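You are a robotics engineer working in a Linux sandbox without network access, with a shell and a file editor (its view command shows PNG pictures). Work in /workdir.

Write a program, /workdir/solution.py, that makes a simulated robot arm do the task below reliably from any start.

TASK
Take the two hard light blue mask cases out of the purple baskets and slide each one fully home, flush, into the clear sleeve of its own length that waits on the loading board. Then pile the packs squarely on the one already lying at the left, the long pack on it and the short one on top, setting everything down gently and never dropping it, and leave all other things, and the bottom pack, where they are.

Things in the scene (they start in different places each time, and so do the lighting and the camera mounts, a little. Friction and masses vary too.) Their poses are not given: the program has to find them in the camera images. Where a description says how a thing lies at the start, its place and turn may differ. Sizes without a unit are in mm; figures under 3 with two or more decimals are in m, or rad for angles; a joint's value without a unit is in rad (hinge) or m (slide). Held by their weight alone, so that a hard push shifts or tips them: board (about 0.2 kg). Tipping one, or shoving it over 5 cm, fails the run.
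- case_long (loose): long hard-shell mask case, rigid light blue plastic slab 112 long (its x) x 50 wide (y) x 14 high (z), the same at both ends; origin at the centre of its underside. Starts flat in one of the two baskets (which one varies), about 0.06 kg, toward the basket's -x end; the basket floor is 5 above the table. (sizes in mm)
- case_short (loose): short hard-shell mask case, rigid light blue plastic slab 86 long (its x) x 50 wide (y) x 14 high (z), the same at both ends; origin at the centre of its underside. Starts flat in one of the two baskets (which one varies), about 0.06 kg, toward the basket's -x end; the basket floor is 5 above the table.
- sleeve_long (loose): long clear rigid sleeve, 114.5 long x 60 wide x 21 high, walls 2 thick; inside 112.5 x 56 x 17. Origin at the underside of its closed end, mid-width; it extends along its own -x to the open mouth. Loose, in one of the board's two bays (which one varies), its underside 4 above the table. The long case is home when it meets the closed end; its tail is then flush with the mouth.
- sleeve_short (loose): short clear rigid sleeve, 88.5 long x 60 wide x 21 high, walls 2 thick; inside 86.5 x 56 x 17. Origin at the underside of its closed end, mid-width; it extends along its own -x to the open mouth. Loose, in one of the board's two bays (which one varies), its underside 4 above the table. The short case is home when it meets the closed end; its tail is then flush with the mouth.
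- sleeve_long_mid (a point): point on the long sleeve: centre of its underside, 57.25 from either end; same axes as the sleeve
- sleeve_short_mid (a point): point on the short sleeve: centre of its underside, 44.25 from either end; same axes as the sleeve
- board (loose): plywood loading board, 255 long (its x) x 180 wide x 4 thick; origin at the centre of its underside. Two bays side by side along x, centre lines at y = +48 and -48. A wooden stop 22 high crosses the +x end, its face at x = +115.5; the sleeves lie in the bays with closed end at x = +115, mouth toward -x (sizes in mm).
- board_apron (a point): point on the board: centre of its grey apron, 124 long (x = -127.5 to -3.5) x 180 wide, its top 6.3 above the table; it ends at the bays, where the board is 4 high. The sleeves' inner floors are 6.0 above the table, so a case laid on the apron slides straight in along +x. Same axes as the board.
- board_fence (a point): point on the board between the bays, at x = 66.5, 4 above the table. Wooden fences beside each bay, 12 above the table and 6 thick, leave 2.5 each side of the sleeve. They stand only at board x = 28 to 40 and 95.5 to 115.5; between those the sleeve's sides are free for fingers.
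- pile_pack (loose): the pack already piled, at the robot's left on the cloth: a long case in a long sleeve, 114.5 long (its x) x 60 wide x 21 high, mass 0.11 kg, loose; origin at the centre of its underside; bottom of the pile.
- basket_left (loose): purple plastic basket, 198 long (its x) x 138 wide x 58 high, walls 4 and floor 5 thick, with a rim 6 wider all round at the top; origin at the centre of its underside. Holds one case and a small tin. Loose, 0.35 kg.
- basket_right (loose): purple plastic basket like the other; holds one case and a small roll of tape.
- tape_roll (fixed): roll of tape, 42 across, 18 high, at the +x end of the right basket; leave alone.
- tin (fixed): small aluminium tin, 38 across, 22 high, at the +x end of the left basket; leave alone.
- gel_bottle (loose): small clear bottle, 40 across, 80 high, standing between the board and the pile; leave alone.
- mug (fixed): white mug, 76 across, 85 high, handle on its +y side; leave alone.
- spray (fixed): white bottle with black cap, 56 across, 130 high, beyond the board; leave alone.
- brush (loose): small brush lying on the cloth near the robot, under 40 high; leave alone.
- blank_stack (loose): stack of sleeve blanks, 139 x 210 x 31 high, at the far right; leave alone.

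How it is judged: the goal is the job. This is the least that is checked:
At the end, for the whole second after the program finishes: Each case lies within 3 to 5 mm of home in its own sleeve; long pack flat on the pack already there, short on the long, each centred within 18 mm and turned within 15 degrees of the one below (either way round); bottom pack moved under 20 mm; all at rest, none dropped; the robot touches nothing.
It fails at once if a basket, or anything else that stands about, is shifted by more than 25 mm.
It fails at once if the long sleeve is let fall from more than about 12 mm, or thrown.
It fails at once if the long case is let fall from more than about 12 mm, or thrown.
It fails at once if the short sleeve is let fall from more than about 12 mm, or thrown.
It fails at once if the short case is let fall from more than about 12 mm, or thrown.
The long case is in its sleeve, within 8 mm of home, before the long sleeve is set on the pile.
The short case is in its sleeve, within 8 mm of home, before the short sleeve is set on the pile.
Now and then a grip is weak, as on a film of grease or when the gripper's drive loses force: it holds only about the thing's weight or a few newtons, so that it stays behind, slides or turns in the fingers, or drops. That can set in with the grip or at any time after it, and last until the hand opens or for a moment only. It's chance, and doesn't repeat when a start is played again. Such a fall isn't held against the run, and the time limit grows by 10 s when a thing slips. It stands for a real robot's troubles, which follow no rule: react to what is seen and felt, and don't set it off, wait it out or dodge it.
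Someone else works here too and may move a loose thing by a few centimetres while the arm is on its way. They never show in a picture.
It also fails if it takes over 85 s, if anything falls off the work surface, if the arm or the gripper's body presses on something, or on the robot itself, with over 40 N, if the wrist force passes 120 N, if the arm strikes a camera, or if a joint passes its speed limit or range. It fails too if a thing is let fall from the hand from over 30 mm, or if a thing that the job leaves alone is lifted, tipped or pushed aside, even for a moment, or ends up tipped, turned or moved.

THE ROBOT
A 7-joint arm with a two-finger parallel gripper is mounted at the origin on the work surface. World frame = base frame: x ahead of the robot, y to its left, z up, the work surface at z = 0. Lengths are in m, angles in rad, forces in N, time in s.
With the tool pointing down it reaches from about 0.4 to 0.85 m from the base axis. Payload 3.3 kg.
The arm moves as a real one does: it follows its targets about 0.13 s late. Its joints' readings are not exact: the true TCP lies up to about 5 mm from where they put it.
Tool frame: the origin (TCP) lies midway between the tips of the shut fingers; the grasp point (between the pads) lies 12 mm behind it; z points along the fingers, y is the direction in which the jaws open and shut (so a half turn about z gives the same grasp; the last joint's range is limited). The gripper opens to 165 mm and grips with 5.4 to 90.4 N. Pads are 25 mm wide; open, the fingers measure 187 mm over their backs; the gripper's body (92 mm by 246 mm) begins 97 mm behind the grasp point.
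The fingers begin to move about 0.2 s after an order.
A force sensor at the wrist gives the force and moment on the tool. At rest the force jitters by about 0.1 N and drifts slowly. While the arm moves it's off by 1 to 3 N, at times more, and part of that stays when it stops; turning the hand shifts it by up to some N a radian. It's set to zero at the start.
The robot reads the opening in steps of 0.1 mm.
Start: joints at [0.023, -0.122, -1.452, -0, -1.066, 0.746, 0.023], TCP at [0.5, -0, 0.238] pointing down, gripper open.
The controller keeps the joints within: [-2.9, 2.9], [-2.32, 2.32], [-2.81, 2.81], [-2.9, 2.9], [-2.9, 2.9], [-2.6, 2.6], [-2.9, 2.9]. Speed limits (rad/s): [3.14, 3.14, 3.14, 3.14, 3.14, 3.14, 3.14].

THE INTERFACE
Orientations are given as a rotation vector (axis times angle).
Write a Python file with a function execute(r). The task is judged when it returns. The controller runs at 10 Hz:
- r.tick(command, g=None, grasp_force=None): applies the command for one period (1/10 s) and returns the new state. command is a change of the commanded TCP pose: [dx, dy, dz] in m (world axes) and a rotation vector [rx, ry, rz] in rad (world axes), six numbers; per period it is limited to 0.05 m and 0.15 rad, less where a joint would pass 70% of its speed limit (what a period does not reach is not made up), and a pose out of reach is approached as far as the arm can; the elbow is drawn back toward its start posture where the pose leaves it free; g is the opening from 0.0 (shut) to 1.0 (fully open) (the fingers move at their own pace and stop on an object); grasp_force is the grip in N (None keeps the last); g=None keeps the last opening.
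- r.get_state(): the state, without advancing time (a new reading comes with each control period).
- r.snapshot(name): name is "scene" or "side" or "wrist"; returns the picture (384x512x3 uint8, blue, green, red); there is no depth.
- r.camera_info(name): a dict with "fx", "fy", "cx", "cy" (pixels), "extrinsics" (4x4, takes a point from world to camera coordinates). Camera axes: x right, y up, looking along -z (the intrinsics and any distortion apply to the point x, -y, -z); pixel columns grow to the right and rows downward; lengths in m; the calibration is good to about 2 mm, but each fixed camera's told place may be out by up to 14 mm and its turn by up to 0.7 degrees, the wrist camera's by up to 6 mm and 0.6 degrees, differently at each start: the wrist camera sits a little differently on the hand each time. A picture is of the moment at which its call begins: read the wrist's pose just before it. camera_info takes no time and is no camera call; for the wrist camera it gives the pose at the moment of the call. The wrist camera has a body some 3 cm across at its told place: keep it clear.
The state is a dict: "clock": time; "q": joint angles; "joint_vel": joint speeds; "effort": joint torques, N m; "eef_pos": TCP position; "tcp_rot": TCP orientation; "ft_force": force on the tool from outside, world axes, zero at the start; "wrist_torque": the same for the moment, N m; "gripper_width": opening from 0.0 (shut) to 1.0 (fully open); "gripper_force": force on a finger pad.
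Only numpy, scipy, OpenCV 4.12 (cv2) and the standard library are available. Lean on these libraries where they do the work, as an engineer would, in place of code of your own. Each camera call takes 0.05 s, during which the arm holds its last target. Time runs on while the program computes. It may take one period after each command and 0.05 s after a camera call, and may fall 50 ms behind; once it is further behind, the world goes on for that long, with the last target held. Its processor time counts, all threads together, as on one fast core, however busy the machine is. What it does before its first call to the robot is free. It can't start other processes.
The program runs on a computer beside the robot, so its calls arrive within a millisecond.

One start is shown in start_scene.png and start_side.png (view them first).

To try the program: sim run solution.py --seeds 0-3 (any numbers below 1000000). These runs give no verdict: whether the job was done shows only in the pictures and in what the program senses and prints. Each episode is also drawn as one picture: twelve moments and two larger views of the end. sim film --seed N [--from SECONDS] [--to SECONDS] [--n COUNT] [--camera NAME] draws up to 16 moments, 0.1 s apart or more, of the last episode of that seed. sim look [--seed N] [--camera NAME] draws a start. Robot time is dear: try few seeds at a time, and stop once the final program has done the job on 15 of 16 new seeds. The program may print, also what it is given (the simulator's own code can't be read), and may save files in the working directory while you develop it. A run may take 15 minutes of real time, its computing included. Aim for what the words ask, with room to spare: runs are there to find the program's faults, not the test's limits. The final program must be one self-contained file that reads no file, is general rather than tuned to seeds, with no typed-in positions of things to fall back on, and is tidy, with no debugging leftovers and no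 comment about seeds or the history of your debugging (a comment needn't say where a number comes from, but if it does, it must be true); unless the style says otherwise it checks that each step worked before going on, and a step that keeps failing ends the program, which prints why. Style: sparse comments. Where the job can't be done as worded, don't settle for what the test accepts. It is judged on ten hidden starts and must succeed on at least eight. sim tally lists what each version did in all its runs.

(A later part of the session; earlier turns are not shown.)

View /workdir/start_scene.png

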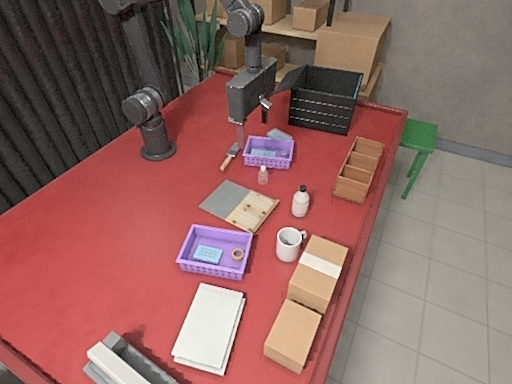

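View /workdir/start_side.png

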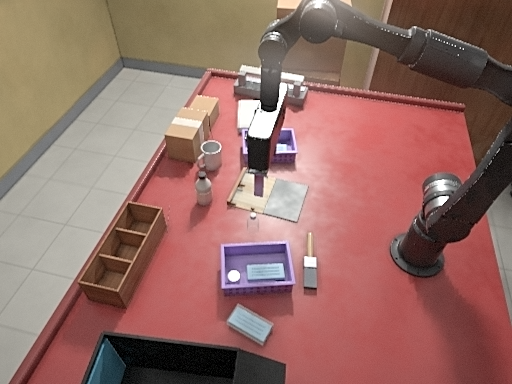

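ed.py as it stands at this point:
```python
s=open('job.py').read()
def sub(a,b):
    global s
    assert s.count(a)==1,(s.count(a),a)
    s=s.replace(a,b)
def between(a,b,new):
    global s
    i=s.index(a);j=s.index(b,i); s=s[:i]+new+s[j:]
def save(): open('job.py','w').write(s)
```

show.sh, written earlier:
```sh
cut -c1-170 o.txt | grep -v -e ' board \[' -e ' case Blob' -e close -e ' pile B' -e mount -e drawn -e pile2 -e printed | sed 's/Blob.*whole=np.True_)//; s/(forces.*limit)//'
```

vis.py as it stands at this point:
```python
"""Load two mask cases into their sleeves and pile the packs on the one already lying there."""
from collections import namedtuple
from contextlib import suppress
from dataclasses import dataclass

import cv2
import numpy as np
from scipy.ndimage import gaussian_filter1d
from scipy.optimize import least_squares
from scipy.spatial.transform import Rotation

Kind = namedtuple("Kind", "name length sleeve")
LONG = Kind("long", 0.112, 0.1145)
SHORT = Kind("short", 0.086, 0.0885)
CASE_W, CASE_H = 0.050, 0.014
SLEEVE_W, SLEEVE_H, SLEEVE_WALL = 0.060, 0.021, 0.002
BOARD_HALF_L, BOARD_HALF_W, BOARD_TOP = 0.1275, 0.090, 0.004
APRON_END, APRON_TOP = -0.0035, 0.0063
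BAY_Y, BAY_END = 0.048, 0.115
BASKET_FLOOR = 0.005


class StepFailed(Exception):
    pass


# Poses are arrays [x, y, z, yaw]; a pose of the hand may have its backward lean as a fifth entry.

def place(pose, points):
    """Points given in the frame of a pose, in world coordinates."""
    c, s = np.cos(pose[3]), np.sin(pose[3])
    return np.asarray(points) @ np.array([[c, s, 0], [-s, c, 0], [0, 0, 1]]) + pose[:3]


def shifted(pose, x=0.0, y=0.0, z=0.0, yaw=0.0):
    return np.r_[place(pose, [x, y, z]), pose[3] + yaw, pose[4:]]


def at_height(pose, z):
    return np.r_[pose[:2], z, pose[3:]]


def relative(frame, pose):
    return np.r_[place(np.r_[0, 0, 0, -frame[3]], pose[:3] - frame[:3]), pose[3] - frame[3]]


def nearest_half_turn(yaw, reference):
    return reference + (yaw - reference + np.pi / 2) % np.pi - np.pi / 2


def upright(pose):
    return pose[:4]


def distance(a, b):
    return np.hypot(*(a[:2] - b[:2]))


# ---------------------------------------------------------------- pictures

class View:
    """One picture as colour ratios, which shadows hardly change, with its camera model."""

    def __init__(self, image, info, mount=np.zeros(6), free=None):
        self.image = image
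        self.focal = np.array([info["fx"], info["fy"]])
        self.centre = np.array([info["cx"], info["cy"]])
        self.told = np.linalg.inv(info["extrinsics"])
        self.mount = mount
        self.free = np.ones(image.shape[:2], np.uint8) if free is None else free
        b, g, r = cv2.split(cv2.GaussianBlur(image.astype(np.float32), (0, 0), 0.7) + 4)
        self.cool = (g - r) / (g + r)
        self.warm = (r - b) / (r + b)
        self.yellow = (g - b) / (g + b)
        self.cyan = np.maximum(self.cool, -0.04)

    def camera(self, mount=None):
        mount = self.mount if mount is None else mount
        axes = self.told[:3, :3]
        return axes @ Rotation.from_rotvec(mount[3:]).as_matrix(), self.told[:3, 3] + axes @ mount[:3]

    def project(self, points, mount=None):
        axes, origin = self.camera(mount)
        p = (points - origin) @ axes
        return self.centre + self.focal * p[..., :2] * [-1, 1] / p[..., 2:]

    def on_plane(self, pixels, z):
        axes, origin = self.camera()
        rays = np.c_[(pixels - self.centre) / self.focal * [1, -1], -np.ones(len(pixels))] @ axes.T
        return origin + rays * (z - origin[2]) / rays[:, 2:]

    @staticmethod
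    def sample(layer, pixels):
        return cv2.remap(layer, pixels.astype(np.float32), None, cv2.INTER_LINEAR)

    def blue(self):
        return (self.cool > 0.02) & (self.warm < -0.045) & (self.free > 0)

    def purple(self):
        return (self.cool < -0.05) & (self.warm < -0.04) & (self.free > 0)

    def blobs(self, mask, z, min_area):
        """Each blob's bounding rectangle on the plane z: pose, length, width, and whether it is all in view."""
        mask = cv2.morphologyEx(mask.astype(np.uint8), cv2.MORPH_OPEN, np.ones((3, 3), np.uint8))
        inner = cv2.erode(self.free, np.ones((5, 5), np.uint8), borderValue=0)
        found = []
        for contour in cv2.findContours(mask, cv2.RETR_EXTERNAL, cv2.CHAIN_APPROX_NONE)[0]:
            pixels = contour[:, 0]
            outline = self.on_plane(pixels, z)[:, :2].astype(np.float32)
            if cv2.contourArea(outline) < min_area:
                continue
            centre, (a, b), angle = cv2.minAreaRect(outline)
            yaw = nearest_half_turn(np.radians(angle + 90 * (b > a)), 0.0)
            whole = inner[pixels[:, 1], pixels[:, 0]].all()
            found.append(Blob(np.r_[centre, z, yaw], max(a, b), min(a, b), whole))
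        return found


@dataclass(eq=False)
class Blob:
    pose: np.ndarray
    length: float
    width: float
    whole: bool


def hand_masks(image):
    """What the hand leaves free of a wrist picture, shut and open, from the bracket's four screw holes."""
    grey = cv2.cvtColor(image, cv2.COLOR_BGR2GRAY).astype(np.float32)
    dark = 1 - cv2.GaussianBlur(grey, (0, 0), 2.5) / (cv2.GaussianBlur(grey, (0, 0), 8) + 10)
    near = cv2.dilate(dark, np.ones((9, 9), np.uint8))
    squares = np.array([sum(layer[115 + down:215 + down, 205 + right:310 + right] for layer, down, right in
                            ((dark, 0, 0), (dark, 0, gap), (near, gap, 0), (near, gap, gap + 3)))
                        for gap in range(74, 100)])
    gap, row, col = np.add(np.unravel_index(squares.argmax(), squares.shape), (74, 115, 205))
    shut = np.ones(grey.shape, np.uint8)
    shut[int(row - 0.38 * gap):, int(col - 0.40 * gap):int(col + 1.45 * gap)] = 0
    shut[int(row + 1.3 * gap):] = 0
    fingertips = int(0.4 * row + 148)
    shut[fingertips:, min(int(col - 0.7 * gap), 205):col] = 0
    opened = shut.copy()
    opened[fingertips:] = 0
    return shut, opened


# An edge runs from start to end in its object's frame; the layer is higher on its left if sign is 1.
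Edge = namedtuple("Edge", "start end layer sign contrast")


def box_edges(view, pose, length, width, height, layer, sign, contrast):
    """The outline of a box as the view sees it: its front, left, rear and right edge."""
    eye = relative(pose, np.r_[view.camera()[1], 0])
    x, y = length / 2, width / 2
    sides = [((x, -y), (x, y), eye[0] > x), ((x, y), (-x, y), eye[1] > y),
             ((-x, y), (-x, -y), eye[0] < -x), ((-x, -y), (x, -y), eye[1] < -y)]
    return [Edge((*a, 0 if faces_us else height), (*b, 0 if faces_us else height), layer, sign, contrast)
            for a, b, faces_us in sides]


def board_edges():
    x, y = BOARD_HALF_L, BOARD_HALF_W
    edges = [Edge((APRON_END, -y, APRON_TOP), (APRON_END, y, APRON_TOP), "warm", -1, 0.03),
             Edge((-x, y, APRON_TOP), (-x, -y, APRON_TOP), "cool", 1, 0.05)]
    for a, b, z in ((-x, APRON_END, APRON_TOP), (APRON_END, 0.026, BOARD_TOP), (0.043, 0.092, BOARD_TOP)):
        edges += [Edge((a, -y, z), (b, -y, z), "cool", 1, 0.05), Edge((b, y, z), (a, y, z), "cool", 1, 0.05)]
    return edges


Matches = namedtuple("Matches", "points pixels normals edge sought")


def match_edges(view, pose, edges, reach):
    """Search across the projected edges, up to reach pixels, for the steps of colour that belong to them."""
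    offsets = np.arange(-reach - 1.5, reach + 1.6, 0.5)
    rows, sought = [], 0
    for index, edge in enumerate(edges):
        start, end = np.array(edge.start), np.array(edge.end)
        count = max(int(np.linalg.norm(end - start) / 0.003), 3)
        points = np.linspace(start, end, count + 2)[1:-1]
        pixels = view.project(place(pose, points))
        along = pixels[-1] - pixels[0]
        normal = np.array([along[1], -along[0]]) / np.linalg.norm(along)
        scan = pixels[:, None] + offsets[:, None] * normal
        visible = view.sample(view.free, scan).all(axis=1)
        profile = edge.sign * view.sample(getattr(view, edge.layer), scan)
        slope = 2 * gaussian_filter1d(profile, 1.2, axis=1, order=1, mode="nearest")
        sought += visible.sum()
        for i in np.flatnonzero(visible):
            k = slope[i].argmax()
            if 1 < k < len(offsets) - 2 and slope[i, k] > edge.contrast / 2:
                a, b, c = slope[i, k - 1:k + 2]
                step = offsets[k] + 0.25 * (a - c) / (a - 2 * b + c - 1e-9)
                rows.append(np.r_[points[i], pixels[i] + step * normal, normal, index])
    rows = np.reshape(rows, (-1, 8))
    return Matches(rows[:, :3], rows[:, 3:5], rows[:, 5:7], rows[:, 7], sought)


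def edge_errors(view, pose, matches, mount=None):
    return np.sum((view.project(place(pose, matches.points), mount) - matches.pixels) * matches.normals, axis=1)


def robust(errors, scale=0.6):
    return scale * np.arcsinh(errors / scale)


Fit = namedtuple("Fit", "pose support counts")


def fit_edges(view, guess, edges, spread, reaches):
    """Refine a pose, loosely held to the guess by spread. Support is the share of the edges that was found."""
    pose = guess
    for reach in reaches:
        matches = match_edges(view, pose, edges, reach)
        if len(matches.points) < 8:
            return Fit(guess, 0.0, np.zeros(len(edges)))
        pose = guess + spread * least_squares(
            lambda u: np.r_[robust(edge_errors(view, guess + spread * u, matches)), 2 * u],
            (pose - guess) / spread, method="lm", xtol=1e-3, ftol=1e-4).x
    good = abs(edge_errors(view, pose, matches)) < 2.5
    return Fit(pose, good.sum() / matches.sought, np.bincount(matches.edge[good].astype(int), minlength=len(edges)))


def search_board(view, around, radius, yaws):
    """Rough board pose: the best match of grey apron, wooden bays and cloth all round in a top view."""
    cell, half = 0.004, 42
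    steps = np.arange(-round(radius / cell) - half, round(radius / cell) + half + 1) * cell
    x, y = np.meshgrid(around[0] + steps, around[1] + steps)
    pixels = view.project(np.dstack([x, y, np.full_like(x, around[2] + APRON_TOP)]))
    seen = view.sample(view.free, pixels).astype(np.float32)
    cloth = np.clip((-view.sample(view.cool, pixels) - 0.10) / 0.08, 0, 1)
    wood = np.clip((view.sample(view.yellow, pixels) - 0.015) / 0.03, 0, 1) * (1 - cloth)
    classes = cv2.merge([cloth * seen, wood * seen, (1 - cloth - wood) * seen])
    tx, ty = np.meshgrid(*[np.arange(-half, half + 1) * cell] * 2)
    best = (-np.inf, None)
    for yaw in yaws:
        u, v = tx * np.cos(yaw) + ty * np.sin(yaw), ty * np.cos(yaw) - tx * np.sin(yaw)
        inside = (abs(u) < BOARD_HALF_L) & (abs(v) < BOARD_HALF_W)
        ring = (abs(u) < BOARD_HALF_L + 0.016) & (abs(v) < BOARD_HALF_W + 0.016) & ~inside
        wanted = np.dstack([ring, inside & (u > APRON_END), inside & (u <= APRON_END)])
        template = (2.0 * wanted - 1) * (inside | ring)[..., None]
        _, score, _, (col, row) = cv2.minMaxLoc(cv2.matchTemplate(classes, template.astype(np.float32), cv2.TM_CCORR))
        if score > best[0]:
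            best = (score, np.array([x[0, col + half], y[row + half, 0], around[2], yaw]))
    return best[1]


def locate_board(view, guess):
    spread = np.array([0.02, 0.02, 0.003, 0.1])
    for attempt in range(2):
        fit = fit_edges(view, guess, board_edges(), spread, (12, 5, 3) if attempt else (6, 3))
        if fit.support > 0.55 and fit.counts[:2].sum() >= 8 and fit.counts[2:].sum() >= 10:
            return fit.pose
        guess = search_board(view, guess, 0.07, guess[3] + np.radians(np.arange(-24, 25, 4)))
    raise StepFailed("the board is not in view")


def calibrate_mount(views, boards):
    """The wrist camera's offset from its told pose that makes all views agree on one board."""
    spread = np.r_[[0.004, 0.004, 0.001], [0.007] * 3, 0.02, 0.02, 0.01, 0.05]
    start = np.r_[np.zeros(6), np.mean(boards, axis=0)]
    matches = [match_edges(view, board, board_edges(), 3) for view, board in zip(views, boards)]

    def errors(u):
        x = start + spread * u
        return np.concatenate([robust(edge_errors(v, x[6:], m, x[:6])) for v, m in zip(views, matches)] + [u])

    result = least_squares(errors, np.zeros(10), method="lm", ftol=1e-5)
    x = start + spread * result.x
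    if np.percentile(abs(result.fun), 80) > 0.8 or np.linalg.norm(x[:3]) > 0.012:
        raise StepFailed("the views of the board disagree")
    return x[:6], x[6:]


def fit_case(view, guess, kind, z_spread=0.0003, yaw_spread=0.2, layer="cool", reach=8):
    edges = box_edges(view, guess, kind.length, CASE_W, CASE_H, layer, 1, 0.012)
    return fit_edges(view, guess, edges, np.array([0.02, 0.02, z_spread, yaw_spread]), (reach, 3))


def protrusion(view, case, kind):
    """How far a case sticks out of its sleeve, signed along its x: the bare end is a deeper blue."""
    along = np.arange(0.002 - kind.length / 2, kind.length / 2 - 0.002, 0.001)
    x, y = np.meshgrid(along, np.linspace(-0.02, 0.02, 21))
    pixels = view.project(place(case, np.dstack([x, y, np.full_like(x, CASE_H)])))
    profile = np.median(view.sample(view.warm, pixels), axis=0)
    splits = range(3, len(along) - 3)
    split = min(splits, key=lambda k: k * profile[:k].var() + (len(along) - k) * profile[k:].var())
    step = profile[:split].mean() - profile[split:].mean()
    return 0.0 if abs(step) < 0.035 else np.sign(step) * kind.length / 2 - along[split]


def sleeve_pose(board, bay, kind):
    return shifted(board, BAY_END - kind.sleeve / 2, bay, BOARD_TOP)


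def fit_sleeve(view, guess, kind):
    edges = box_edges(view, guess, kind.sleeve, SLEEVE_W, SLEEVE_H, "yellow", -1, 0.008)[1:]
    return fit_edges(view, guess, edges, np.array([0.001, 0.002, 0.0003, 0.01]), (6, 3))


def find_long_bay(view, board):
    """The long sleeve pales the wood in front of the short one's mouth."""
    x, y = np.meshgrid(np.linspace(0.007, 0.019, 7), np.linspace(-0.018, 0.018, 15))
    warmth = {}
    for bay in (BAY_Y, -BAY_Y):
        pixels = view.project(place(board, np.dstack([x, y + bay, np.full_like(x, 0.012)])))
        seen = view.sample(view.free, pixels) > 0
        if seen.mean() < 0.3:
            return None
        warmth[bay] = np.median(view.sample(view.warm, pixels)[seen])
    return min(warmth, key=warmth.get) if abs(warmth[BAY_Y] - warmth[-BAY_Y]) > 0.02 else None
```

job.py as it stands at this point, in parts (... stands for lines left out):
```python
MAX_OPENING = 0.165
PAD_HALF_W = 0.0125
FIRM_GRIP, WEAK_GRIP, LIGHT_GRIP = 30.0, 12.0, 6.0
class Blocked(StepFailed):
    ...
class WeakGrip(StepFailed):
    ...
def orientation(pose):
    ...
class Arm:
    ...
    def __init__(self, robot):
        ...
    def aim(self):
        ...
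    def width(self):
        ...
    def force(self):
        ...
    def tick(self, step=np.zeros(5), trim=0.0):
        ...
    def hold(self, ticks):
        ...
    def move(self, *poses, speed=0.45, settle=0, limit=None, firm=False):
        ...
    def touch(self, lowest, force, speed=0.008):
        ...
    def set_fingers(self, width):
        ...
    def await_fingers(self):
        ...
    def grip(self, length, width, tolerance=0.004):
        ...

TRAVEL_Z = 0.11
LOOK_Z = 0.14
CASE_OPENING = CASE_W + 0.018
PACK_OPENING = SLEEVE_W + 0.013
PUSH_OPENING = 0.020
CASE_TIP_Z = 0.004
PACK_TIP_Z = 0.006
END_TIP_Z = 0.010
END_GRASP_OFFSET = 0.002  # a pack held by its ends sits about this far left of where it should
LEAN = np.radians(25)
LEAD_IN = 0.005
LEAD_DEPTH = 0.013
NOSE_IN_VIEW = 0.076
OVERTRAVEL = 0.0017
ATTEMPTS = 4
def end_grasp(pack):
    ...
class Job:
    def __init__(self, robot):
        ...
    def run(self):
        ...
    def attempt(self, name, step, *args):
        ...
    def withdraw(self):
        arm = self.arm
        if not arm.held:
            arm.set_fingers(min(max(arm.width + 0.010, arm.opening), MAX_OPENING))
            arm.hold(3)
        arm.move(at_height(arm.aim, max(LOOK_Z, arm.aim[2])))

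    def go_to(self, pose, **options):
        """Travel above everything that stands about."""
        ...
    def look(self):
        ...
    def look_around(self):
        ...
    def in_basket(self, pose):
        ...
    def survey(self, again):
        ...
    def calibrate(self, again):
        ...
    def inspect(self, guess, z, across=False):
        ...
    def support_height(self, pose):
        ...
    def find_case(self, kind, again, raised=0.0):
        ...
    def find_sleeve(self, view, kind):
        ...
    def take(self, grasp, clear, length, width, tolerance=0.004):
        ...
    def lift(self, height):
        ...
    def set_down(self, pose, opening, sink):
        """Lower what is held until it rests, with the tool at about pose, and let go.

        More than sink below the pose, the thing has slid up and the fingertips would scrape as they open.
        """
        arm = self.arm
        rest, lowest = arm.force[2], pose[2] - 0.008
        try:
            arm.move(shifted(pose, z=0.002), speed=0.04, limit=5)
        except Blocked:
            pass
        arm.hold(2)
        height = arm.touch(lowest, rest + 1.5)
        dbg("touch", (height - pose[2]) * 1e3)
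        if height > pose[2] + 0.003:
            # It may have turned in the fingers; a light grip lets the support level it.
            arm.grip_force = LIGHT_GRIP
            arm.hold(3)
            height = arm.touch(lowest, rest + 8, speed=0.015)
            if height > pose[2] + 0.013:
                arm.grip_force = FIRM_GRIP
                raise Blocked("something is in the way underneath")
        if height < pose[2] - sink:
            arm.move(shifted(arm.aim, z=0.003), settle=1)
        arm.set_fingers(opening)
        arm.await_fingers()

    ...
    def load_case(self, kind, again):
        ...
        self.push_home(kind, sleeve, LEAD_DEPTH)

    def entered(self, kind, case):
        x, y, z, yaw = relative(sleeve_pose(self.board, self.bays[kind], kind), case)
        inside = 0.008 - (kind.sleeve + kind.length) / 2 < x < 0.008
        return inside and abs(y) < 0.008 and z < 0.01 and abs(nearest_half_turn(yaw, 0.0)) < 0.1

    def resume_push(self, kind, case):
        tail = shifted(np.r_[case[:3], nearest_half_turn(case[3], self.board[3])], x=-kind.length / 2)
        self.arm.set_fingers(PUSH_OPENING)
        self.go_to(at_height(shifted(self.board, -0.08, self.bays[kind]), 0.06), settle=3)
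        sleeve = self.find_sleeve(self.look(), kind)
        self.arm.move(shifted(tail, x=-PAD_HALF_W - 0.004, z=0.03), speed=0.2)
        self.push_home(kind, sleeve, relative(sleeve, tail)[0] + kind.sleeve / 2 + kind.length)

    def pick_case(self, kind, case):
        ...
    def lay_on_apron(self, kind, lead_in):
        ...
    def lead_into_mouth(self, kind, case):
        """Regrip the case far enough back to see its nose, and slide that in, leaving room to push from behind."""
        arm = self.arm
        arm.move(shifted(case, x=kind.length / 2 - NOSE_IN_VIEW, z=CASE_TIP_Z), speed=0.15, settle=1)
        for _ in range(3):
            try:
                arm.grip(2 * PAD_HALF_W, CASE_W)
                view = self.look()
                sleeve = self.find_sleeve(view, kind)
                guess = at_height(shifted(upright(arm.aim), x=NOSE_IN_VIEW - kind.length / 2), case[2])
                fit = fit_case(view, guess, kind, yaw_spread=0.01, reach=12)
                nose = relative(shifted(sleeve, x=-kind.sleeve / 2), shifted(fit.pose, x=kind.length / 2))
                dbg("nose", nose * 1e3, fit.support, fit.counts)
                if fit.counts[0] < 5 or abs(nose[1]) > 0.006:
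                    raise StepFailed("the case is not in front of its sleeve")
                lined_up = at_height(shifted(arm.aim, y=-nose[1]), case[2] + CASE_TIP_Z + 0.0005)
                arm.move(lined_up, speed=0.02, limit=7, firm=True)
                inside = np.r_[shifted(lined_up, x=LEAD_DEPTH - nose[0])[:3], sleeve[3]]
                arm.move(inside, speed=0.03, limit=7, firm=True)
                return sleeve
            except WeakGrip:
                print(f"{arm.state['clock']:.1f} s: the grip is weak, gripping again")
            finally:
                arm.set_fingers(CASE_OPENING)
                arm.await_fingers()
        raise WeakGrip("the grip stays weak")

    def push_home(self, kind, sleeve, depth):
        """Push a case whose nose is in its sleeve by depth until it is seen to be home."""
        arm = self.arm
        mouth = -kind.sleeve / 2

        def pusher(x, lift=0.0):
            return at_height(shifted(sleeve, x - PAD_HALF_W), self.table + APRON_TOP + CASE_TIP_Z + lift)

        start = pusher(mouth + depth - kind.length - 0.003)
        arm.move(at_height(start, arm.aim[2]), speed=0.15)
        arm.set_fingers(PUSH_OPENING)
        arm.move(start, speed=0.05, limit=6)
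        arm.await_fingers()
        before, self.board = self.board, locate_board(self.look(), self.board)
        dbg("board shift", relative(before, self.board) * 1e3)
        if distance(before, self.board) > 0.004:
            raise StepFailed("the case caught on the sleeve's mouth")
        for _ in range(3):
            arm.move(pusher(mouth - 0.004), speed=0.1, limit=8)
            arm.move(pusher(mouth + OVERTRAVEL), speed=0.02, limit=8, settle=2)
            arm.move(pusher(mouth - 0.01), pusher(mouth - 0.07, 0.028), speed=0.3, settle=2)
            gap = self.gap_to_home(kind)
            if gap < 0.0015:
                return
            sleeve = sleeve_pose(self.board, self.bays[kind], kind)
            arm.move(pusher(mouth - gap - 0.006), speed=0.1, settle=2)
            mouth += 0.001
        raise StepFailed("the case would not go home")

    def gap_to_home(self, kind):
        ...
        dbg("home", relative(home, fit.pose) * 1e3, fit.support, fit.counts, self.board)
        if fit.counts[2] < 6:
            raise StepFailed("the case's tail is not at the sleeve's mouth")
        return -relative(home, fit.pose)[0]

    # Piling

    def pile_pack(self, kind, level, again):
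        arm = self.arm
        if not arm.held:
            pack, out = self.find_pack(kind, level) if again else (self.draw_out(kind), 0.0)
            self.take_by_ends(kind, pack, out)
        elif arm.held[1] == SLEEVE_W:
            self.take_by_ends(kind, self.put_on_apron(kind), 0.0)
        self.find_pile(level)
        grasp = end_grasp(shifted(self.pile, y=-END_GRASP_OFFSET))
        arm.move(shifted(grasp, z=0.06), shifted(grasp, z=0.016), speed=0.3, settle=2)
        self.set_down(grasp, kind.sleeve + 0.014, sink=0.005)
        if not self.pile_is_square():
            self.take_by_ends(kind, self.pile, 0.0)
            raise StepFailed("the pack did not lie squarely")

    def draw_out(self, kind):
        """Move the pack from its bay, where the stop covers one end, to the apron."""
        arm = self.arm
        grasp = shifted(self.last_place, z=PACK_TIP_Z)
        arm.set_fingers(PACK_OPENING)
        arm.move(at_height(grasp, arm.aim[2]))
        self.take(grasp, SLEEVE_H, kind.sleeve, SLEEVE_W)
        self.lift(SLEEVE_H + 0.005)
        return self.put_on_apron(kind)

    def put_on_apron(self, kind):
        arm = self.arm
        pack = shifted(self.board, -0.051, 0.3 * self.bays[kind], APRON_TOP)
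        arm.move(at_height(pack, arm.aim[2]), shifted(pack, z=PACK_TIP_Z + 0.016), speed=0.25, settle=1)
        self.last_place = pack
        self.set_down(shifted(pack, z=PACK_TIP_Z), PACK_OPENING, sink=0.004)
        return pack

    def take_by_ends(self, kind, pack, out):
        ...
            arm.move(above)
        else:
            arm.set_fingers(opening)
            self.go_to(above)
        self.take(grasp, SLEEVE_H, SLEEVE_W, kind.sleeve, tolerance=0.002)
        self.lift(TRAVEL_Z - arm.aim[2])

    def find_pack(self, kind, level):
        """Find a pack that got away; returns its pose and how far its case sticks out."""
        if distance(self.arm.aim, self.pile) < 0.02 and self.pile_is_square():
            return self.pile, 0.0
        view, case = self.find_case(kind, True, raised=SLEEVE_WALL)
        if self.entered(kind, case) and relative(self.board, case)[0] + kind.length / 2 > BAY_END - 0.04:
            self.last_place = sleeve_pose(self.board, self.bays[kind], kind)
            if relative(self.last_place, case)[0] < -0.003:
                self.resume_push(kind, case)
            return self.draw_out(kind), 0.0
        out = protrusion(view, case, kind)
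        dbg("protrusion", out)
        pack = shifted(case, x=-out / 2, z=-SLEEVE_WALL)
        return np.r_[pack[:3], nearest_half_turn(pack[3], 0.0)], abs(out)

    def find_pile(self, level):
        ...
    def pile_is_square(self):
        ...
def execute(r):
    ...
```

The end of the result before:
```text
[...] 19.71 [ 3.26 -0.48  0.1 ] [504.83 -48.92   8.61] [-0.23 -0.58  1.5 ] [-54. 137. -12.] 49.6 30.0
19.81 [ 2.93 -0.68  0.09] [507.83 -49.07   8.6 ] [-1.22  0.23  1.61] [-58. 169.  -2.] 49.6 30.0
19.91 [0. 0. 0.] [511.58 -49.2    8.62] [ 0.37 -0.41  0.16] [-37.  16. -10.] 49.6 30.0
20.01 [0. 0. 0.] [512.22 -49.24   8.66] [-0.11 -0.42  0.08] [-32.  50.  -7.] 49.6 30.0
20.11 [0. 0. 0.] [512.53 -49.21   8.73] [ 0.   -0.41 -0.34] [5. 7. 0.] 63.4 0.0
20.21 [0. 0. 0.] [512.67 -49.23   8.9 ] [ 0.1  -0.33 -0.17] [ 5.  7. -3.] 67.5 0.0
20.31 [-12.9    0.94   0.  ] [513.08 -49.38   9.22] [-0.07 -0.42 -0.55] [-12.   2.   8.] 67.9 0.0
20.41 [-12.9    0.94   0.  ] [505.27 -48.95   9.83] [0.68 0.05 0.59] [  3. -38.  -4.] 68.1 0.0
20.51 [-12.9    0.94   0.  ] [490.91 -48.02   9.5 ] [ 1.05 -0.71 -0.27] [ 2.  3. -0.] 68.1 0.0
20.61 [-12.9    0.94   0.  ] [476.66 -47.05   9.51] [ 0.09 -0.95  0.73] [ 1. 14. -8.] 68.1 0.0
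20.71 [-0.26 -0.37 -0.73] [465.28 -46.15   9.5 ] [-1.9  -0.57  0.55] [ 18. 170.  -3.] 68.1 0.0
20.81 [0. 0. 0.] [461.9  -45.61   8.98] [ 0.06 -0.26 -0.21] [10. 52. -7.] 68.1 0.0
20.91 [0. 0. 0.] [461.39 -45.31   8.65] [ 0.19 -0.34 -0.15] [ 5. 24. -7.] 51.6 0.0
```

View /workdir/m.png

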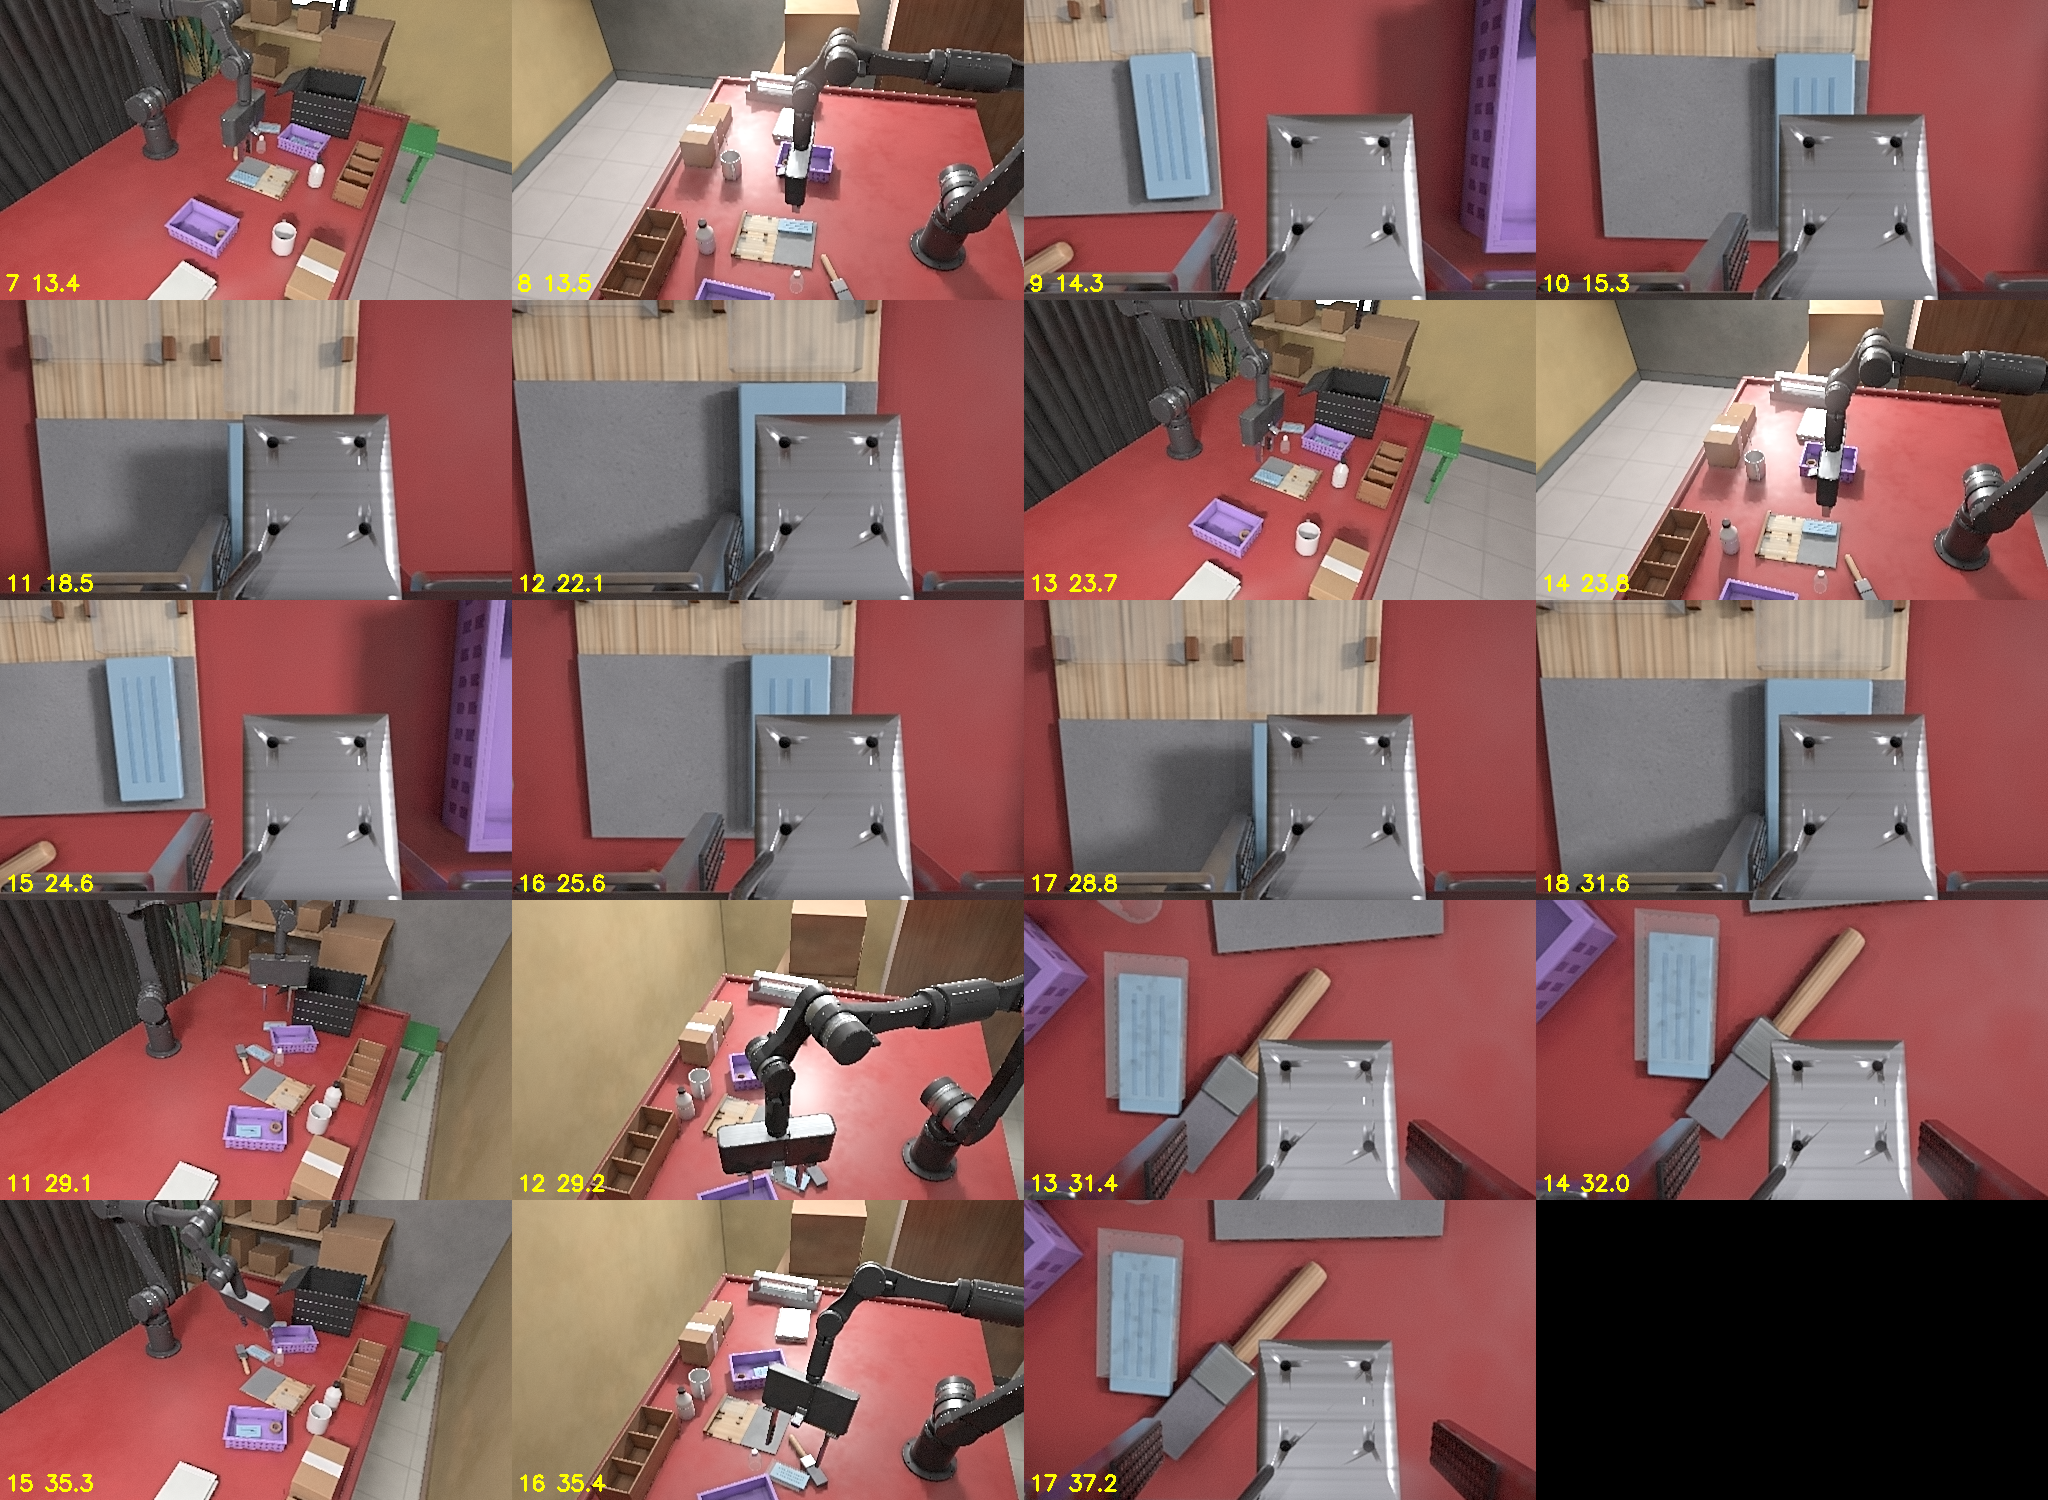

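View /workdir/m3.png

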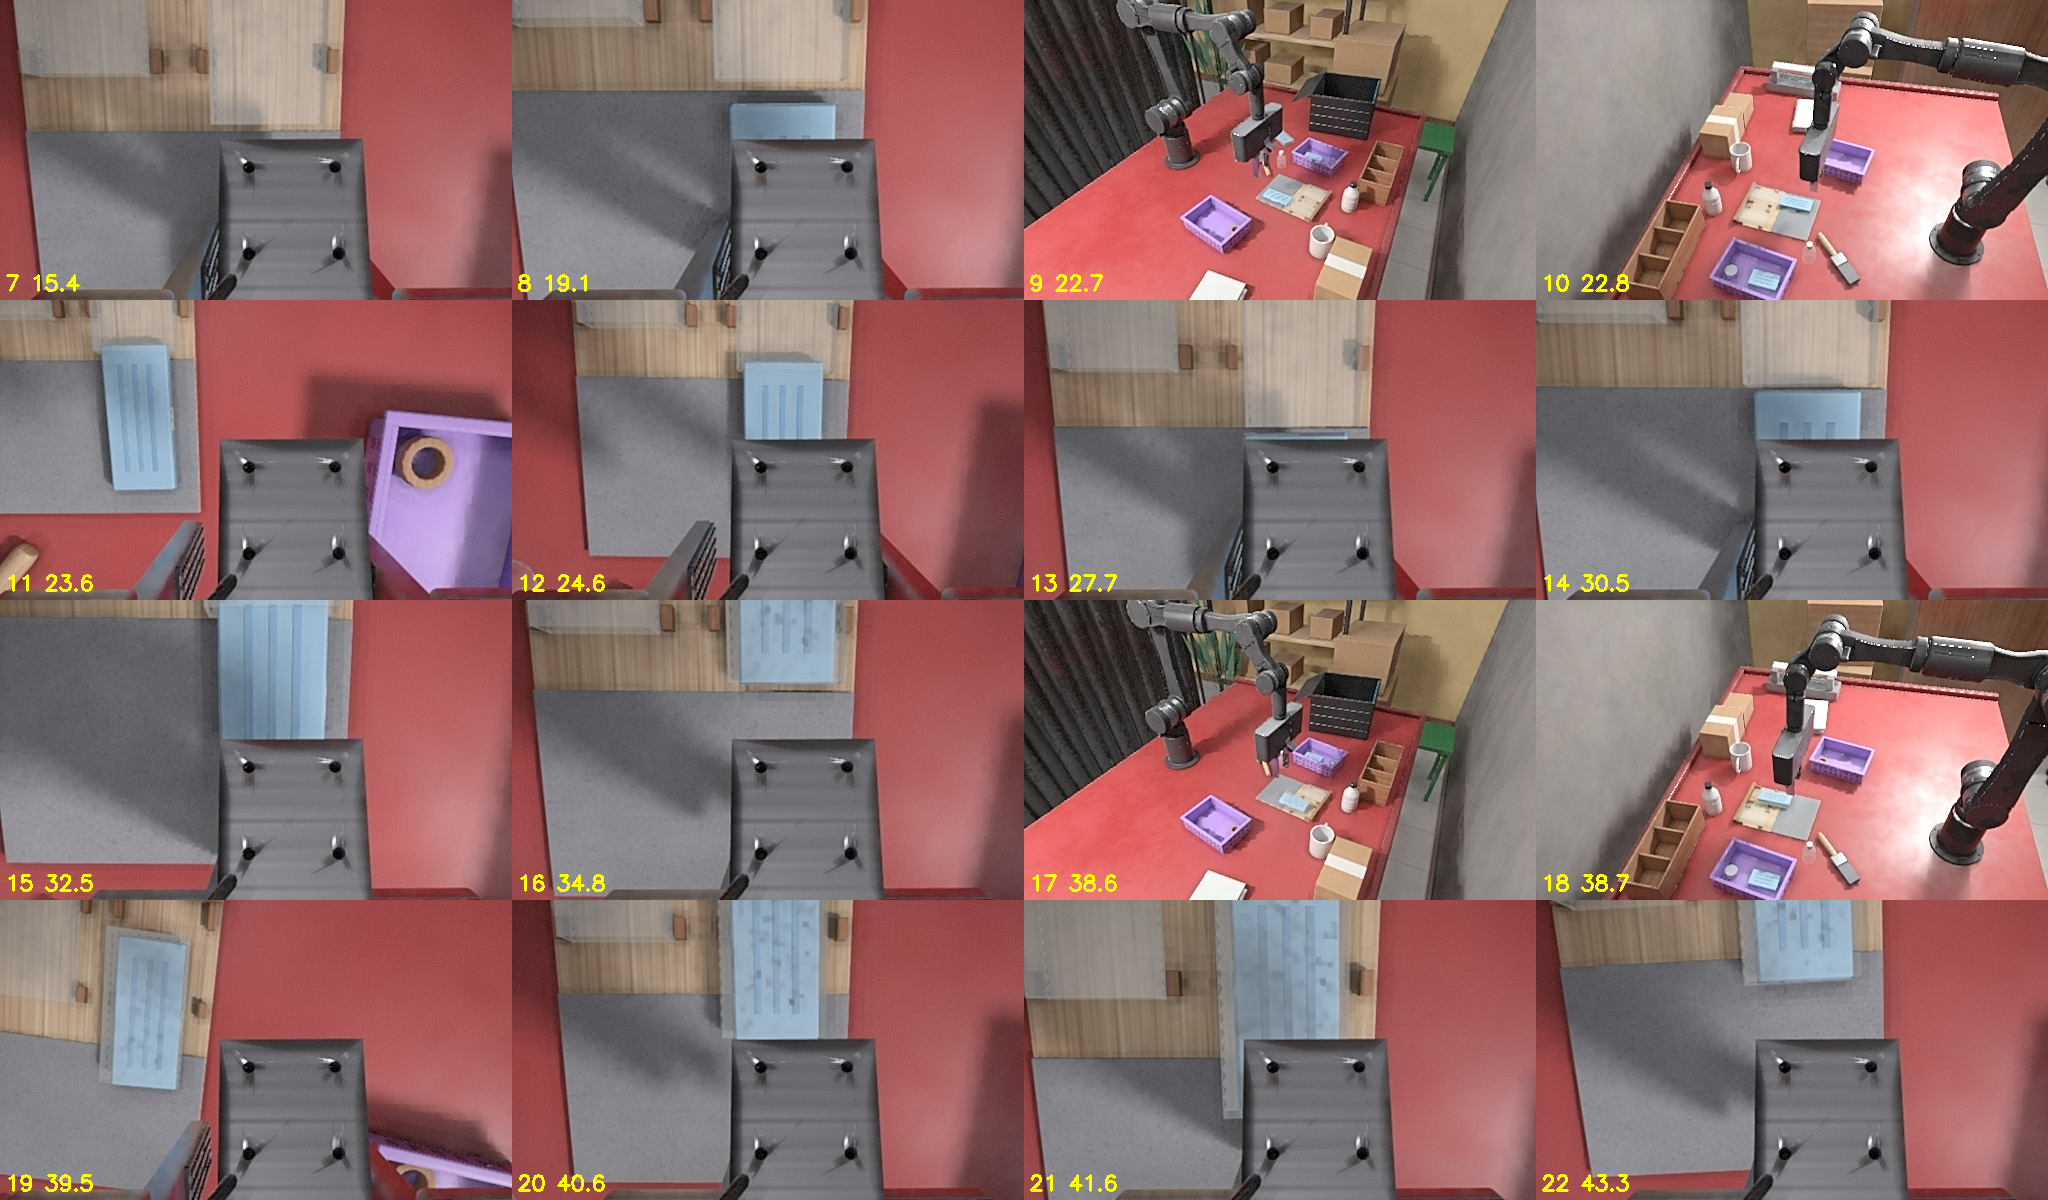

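```bash
cd /workdir; grep -A40 'seed 122' o.txt | grep -e 'case B' -e mount| cut -c1-300|head -4; grep mount o.txt;  python3 - <<'E'
from vis import *
import pickle,glob
np.set_printoptions(precision=2,suppress=True,linewidth=220)
for k,i,z in (('036',14,0),('036',17,0),('037',19,.006),('005',16,.004)):
  sh,log=pickle.load(open(glob.glob(f'd/{k}*')[0],'rb')); s=sh[i]; v=View(s['im'],s['ci'])
  b=max(v.blobs(v.blue(),z+.016,1e-3),key=lambda b:b.length)
  x,y=np.meshgrid(np.arange(-.086,.087,.003),np.linspace(-.02,.02,21)); p=v.project(place(b.pose,np.dstack([x,y,x*0])))
  print(k,b.length)
  for l in (v.warm,v.cool): print((np.median(v.sample(l,p),0)*100).round().astype(int))
  print(np.median(v.sample(v.image[...,2],p),0).astype(int))
E
```

```text
      5.9 mount [-2.2749 -0.7786  4.9455  2.575  -3.6972 -1.2371] table -0.002 [ 0.5875  0.007  -0.002  -0.0941] 0.048
      7.2 case Blob(pose=([0.4971, 0.3099, 0.017 , 0.3666]), length=0.11062873899936676, width=0.051028333604335785, whole=np.True_) Fit(pose=([0.4965, 0.3113, 0.003 , 0.3623]), support=(0.9056603773584906), counts=([16, 37, 16, 27])) -0.0091 0.8491
     32.0 case Blob(pose=([ 0.4065,  0.1752,  0.012 , -0.2422]), length=0.11069919168949127, width=0.05064471438527107, whole=np.True_) Fit(pose=([ 0.4064,  0.1759, -0.0001, -0.2462]), support=(0.9905660377358491), counts=([16, 37, 15, 37])) -0.0073 1.0
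     37.3 case Blob(pose=([ 0.4086,  0.1744,  0.012 , -0.2014]), length=0.11124736815690994, width=0.051461633294820786, whole=np.True_) Fit(pose=([ 0.4088,  0.1749, -0.0001, -0.209 ]), support=(0.9339622641509434), counts=([16, 37, 14, 32])) -0.0082 1.0
      5.8 mount [ 1.5966 -2.3725  2.4418 -1.2483 -4.0692 -0.44  ] table -0.0019 [ 0.5836 -0.0754 -0.0019  0.0496] 0.048
      5.9 mount [-4.3147 -4.3478 -2.0264  1.8869 -0.2083 -0.9668] table -0.0021 [ 0.5045  0.0647 -0.0021  0.0333] -0.048
      5.9 mount [-2.2749 -0.7786  4.9455  2.575  -3.6972 -1.2371] table -0.002 [ 0.5875  0.007  -0.002  -0.0941] 0.048
      5.8 mount [-0.1219 -0.3601 -0.7668  2.1528 -1.353  -0.2753] table -0.0019 [ 0.5788 -0.0105 -0.0019 -0.0916] -0.048
036 0.10785362124443054
[ 35  36  37  37  37  38  37  38  37  37  33  -8 -15 -15 -15 -13 -13 -13 -13 -13 -13 -13 -13 -13 -13 -13 -13 -13 -13 -13 -13 -13 -13 -13 -13 -13 -13 -13 -13 -13 -13 -13 -13 -13 -13 -12 -11   0   9  11  11  11  19  32
  32   0   0   0]
[-37 -37 -37 -38 -38 -38 -38 -39 -38 -38 -38   3   9   9   9   8   8   8   8   8   8   8   8   8   8   8   8   8   8   8   8   8   8   8   8   8   8   8   8   8   8   8   8   8   7   7   7  -3 -10 -12 -12 -11 -19 -33
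 -33   0   0   0]
[120 122 121 121 137 139 143 137 137 125  77 146 142 140 138 145 141 142 143 142 140 142 141 141 141 142 141 141 142 143 140 140 138 138 141 141 140 139 138 140 140 140 140 142 141 141 143 126 143 149 152 141 148 150
 150   0   0   0]
036 0.10844607651233673
[  4   6   7   5  31  37  37  38  38  37  33  -6 -15 -15 -15 -13 -13 -13 -13 -13 -13 -13 -13 -13 -13 -13 -13 -13 -13 -13 -13 -13 -13 -13 -13 -13 -13 -13 -13 -13 -13 -13 -13 -13 -13 -13 -12  -2   9  11  12  11  19  35
  35  35  35  35]
[ -9  -7 -10  -8 -34 -38 -38 -39 -39 -38 -38   1   9   9   9   8   8   8   8   8   8   8   8   8   8   8   8   8   8   8   8   8   8   8   8   8   8   8   8   8   8   8   8   8   8   8   7  -2 -10 -12 -12 -12 -20 -36
 -36 -36 -36 -36]
[104 108 111 122 122 128 138 136 135 129  95 141 138 136 135 143 139 141 138 137 137 138 139 137 137 139 137 136 139 139 139 139 138 135 137 138 137 137 135 137 136 136 136 139 139 138 138 125 139 145 147 146 143 144
 144 142 140 139]
037 0.11334246397018433
[ -2  -2  -2  -2  -2  -2  -2  -2  -2  -2  -7 -11 -12 -12 -12 -12 -13 -13 -12 -12 -12 -12 -12 -12 -12 -12 -12 -12 -12 -12 -12 -12 -12 -12 -12 -12 -12 -12 -12 -12 -11 -12 -11 -11 -11 -11 -11  -9   0   5  16  17  17  17
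  17  18  16   0]
[ 0  0  0  0  0  0  0  0  0  0  3  6  7  7  7  7  7  7  7  7  7  7  7  7  7  7  7  7  7  7  7  7  7  7  7  7  7  7  7  7  7  7  7  6  6  6  6  5  0 -2 -7 -8 -8 -8 -8 -8 -8  0]
[142 140 142 141 141 138 135 132 132 124 109 165 158 158 159 157 154 154 154 152 152 149 151 154 154 152 152 154 152 149 146 146 145 145 143 139 138 138 137 137 132 131 129 134 133 133 136 133 129 138 127 144 153 158
 161 162 160   0]
005 0.11136732250452042
[  0   0   0   0   0   0   0   0  -1   0  -3  -8 -10 -10 -10 -10 -10 -11 -11 -10 -10 -10 -10 -11 -11 -11 -11 -11 -10 -10 -10 -10 -10 -10 -10 -10 -10 -10 -10 -10 -10 -10 -10 -10 -10 -10 -10  -6   3  22  24  25  26  33
  33  34  33  34]
[ -2  -2  -2  -2  -2  -2  -2  -2  -2  -2   1   4   6   6   6   6   6   6   6   6   6   6   6   6   6   6   6   6   6   6   6   6   6   6   6   6   6   6   6   6   6   6   6   5   5   5   5   3  -2 -15 -16 -16 -20 -33
 -34 -35 -34 -35]
[114 114 114 116 116 112 113 109 109  99 102 158 149 150 149 149 147 147 147 147 147 146 144 147 145 145 147 145 146 145 142 141 142 141 143 143 142 142 144 143 140 141 142 143 142 140 142 116 167 125 134 130 123 105
 114 114 121 123]
```

```bash
cd /workdir; python3 - <<'E'
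s=open('vis.py').read()
i=s.index("    along = np.arange(0.002");j=s.index("def sleeve_pose")
s=s[:i]+'''    margin = 0.005
    along = np.arange(margin - kind.length / 2, kind.length / 2 - margin, 0.001)
    x, y = np.meshgrid(along, np.linspace(-0.02, 0.02, 21))
    pixels = view.project(place(case, np.dstack([x, y, np.full_like(x, CASE_H)])))
    profile = np.median(view.sample(view.warm, pixels), axis=0)
    bare = profile < np.median(profile) - 0.012
    rear, front = bare.argmin() * 0.001, bare[::-1].argmin() * 0.001
    if max(rear, front) < 0.002:
        return 0.0
    return margin + front if front > rear else -margin - rear


def blue_reach(view, pose):
    """How far ahead of a pose, along its x and at its height, the blue in the picture reaches."""
    x, y = np.meshgrid(np.arange(0.04, 0.115, 0.001), np.linspace(-0.015, 0.015, 11))
    pixels = view.project(place(pose, np.dstack([x, y, np.zeros_like(x)])))
    blue = view.sample(view.blue().astype(np.uint8), pixels).mean(axis=0) > 0.5
    if not blue.any():
        raise StepFailed("the case's nose is not in view")
    return x[0, blue].max()


'''+s[j:]
open('vis.py','w').write(s)
from ed import *
sub("guess = at_height(shifted(upright(arm.aim), x=NOSE_IN_VIEW - kind.length / 2), case[2])","""top = at_height(upright(arm.aim), case[2] + CASE_H)
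                guess = shifted(top, x=blue_reach(view, top) - kind.length / 2, z=-CASE_H)""")
sub("yaw_spread=0.01, reach=12)","yaw_spread=0.01, reach=6)")
sub("speed=0.02, limit=7, firm","speed=0.02, limit=15, firm")
sub("speed=0.03, limit=7, firm","speed=0.03, limit=15, firm")
between("            arm.hold(3)\n            height = arm.touch","                arm.grip_force = FIRM_GRIP",'''            arm.hold(3)
            with suppress(Blocked):
                arm.move(pose, speed=0.015, limit=8, settle=1)
            if arm.state["eef_pos"][2] > pose[2] + 0.013:
''')
sub("        rest, lowest = arm.force[2], pose[2] - 0.008\n","        rest = arm.force[2]\n")
sub("arm.touch(lowest, rest + 1.5)","arm.touch(pose[2] - 0.008, rest + 1.5)")
sub('''        try:
            arm.move(shifted(pose, z=0.002), speed=0.04, limit=5)
        except Blocked:
            pass
''','''        with suppress(Blocked):
            arm.move(shifted(pose, z=0.002), speed=0.04, limit=5)
''')
between("    def pile_pack(","        self.find_pile(level)",'''    def pile_pack(self, kind, level, again):
        arm = self.arm
        if not arm.held:
            pack, out = self.find_pack(kind) if again else (self.last_place, 0.0)
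            if self.in_bays(kind, pack):
                self.take_by_sides(kind, pack)
                pack = self.put_on_apron()
            self.take_by_ends(kind, pack, out)
        elif arm.held[1] == SLEEVE_W:
            self.take_by_ends(kind, self.put_on_apron(), 0.0)
''')
between("    def draw_out(","        self.last_place = pack\n        self.set_down",'''    def in_bays(self, kind, pack):
        """Whether the stop or the fences may leave no room for a finger at the pack's end."""
        x, y = relative(self.board, pack)[:2]
        return 0.015 - kind.sleeve / 2 < x < BOARD_HALF_L and abs(y) < BOARD_HALF_W

    def take_by_sides(self, kind, pack):
        arm = self.arm
        grasp = at_height(pack, self.table + BOARD_TOP + PACK_TIP_Z)
        arm.set_fingers(PACK_OPENING)
        arm.move(at_height(grasp, arm.aim[2]))
        self.take(grasp, SLEEVE_H - 0.002, kind.sleeve, SLEEVE_W)
        self.lift(SLEEVE_H + 0.002)

    def put_on_apron(self):
        """Set the held pack down near the apron's middle, clear of the other bay."""
        arm = self.arm
        pack = shifted(self.board, -0.051, 0.3 * relative(self.board, arm.aim)[1], APRON_TOP)
        arm.move(at_height(pack, arm.aim[2]), shifted(pack, z=PACK_TIP_Z + 0.013), speed=0.3, settle=1)
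''')
sub("PACK_TIP_Z = 0.006","PACK_TIP_Z = 0.010")
sub("PACK_TIP_Z), PACK_OPENING, sink=0.004)","PACK_TIP_Z - 0.001), PACK_OPENING, sink=0.006)")
sub("def find_pack(self, kind, level)","def find_pack(self, kind)")
between("        if self.entered(kind, case) and relative","        out = protrusion","")
sub('''    def resume_push(self, kind, case):
''','''    def resume_push(self, kind, case):
        """Go on with a case that already lies in its sleeve's mouth."""
''')
save()
E
python3 - <<'E'
from vis import *
import pickle,glob
for k,i,z in (('036',14,0),('036',17,0),('037',19,.006),('005',16,.004),('018',13,.004),('009',11,0),('012',11,0)):
  sh,log=pickle.load(open(glob.glob(f'd/{k}*')[0],'rb')); s=sh[i]; v=View(s['im'],s['ci'],free=hand_masks(sh[2]['im'])[1])
  b=max(v.blobs(v.blue(),z+.016,1e-3),key=lambda b:b.length*b.whole); print(k,protrusion(v,at_height(b.pose,z+.002),LONG))
E
for m in pack:124 draw:123 case:125; do (cat vis.py job.py tail.py inj.py; echo "MODE='${m%:*}'") > inj_${m%:*}.py; sim run inj_${m%:*}.py --seeds ${m#*:}-${m#*:}; done > o.txt; sh show.sh | grep -v -e 'board shift'; grep drawn o.txt
```

```text
036 0.0
036 0.0
037 0.0
005 0.0
018 0.0
009 0.0
012 0.0
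seed 124: ran (73.63 s, 0.07 s of it while the program computed)
  peaks : {'wrist_N': 10.25, 'joint_speed': 0.68}
     13.9 touch 0.4569
     15.1 nose [-4.4424  0.0722  2.7975  0.3113] 1.0 [16  8  0  8]
     19.4 home [ 0.0415  2.1718 -0.0479  1.8775] 1.0 [ 0 14 16 14] [ 0.5509 -0.0485 -0.0023  0.0908]
     23.2 touch -0.0322
    INJECT drop 28.125 [0.4892 0.1126 0.1347]
    28.8 s, piling the long pack: it slipped out of the fingers
     32.6 protrusion -0.025
     41.8 touch -0.2695
     43.8 piled  [ -1.0815  -0.6946   8.     -24.
     52.0 touch 0.9108
     53.4 nose [-4.5606  0.5365  2.2421  0.3645] 1.0 [16  9  0  8]
     57.3 home [ 0.3907  1.3914 -0.0435  9.5041] 1.0 [ 0 14 16 14] [ 0.5501 -0.0482 -0.0018  0.0931]
     61.2 touch -0.5711
     70.4 touch -1.8726
     72.3 piled  [-0.2327  0.2977  8.      1.0329]
    Both packs are piled.
    log 038_14d7
1 run
seed 123: ran (70.46 s, 0.06 s of it while the program computed)
  peaks : {'wrist_N': 9.92, 'joint_speed': 0.7}
     14.0 touch 1.0344
     15.2 nose [-4.9089  0.515   2.518   1.5744] 1.0 [16  6  0  6]
     19.5 home [ 0.2019 -0.9714 -0.0385 -1.8784] 1.0 [ 0 13 16 13] [ 0.5781 -0.0099 -0.0019 -0.0897]
    INJECT drop 21.7083 [ 0.6303 -0.0632  0.0292]
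    22.4 s, piling the long pack: it slipped out of the fingers
     24.2 protrusion 0.0
     28.4 touch -0.1495
     37.7 touch -2.8
     39.6 piled  [-0.8289 -1.64    8.     -0.1307]
     47.3 touch 0.5972
     48.6 nose [-3.5301  0.2706  2.2663 -4.3005] 1.0 [16  7  0  7]
     52.5 home [ 0.5355  0.0701 -0.0447  0.8469] 1.0 [ 0 13 16 13] [ 0.5791 -0.0107 -0.002  -0.0913]
     56.3 touch -0.3554
    60.0 s: the grip is weak, gripping again
     61.2 touch 1.6764
     67.2 touch 0.5001
     69.2 piled  [-0.4181  0.1882  8.      0.6211
    Both packs are piled.
    log 039_4431
1 run
seed 125: ran (71.81 s, 0.06 s of it while the program computed)
  peaks : {'wrist_N': 10.85, 'joint_speed': 0.6}
    INJECT drop 11.2083 [0.4043 0.1477 0.1113]
    11.9 s, loading the long case: it slipped out of the fingers
     20.8 touch -0.0026
     22.0 nose [-4.8968  1.7298  2.6438 -4.4364] 0.9487 [16 18  0  3]
     26.3 home [ 0.5355 -1.5437 -0.0265 -0.0215] 1.0 [ 0 13 16 13] [ 0.4947 -0.0253 -0.0021 -0.1003]
     30.1 touch -0.2312
     39.3 touch -1.9888
     41.3 piled  [-0.1967  0.8467  8.     -6.7325]
     50.2 touch 0.7191
     51.6 nose [-5.3864  0.3351  2.0287 -1.5164] 1.0 [16 17  0  5]
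     55.6 home [ 0.8422 -1.6967 -0.0379 -3.2202] 1.0 [ 0 12 16 13] [ 0.4949 -0.0259 -0.0017 -0.101 ]
     59.5 touch -0.7369
     68.6 touch -1.557
     70.5 piled  [-0.2682 -0.3791  8.      0.8933]
    Both packs are piled.
    log 040_809a
1 run
seed 124 drawn, picture: /workdir/pics/film_80_124.png
seed 123 drawn, picture: /workdir/pics/film_81_123.png
seed 125 drawn, picture: /workdir/pics/film_82_125.png
```

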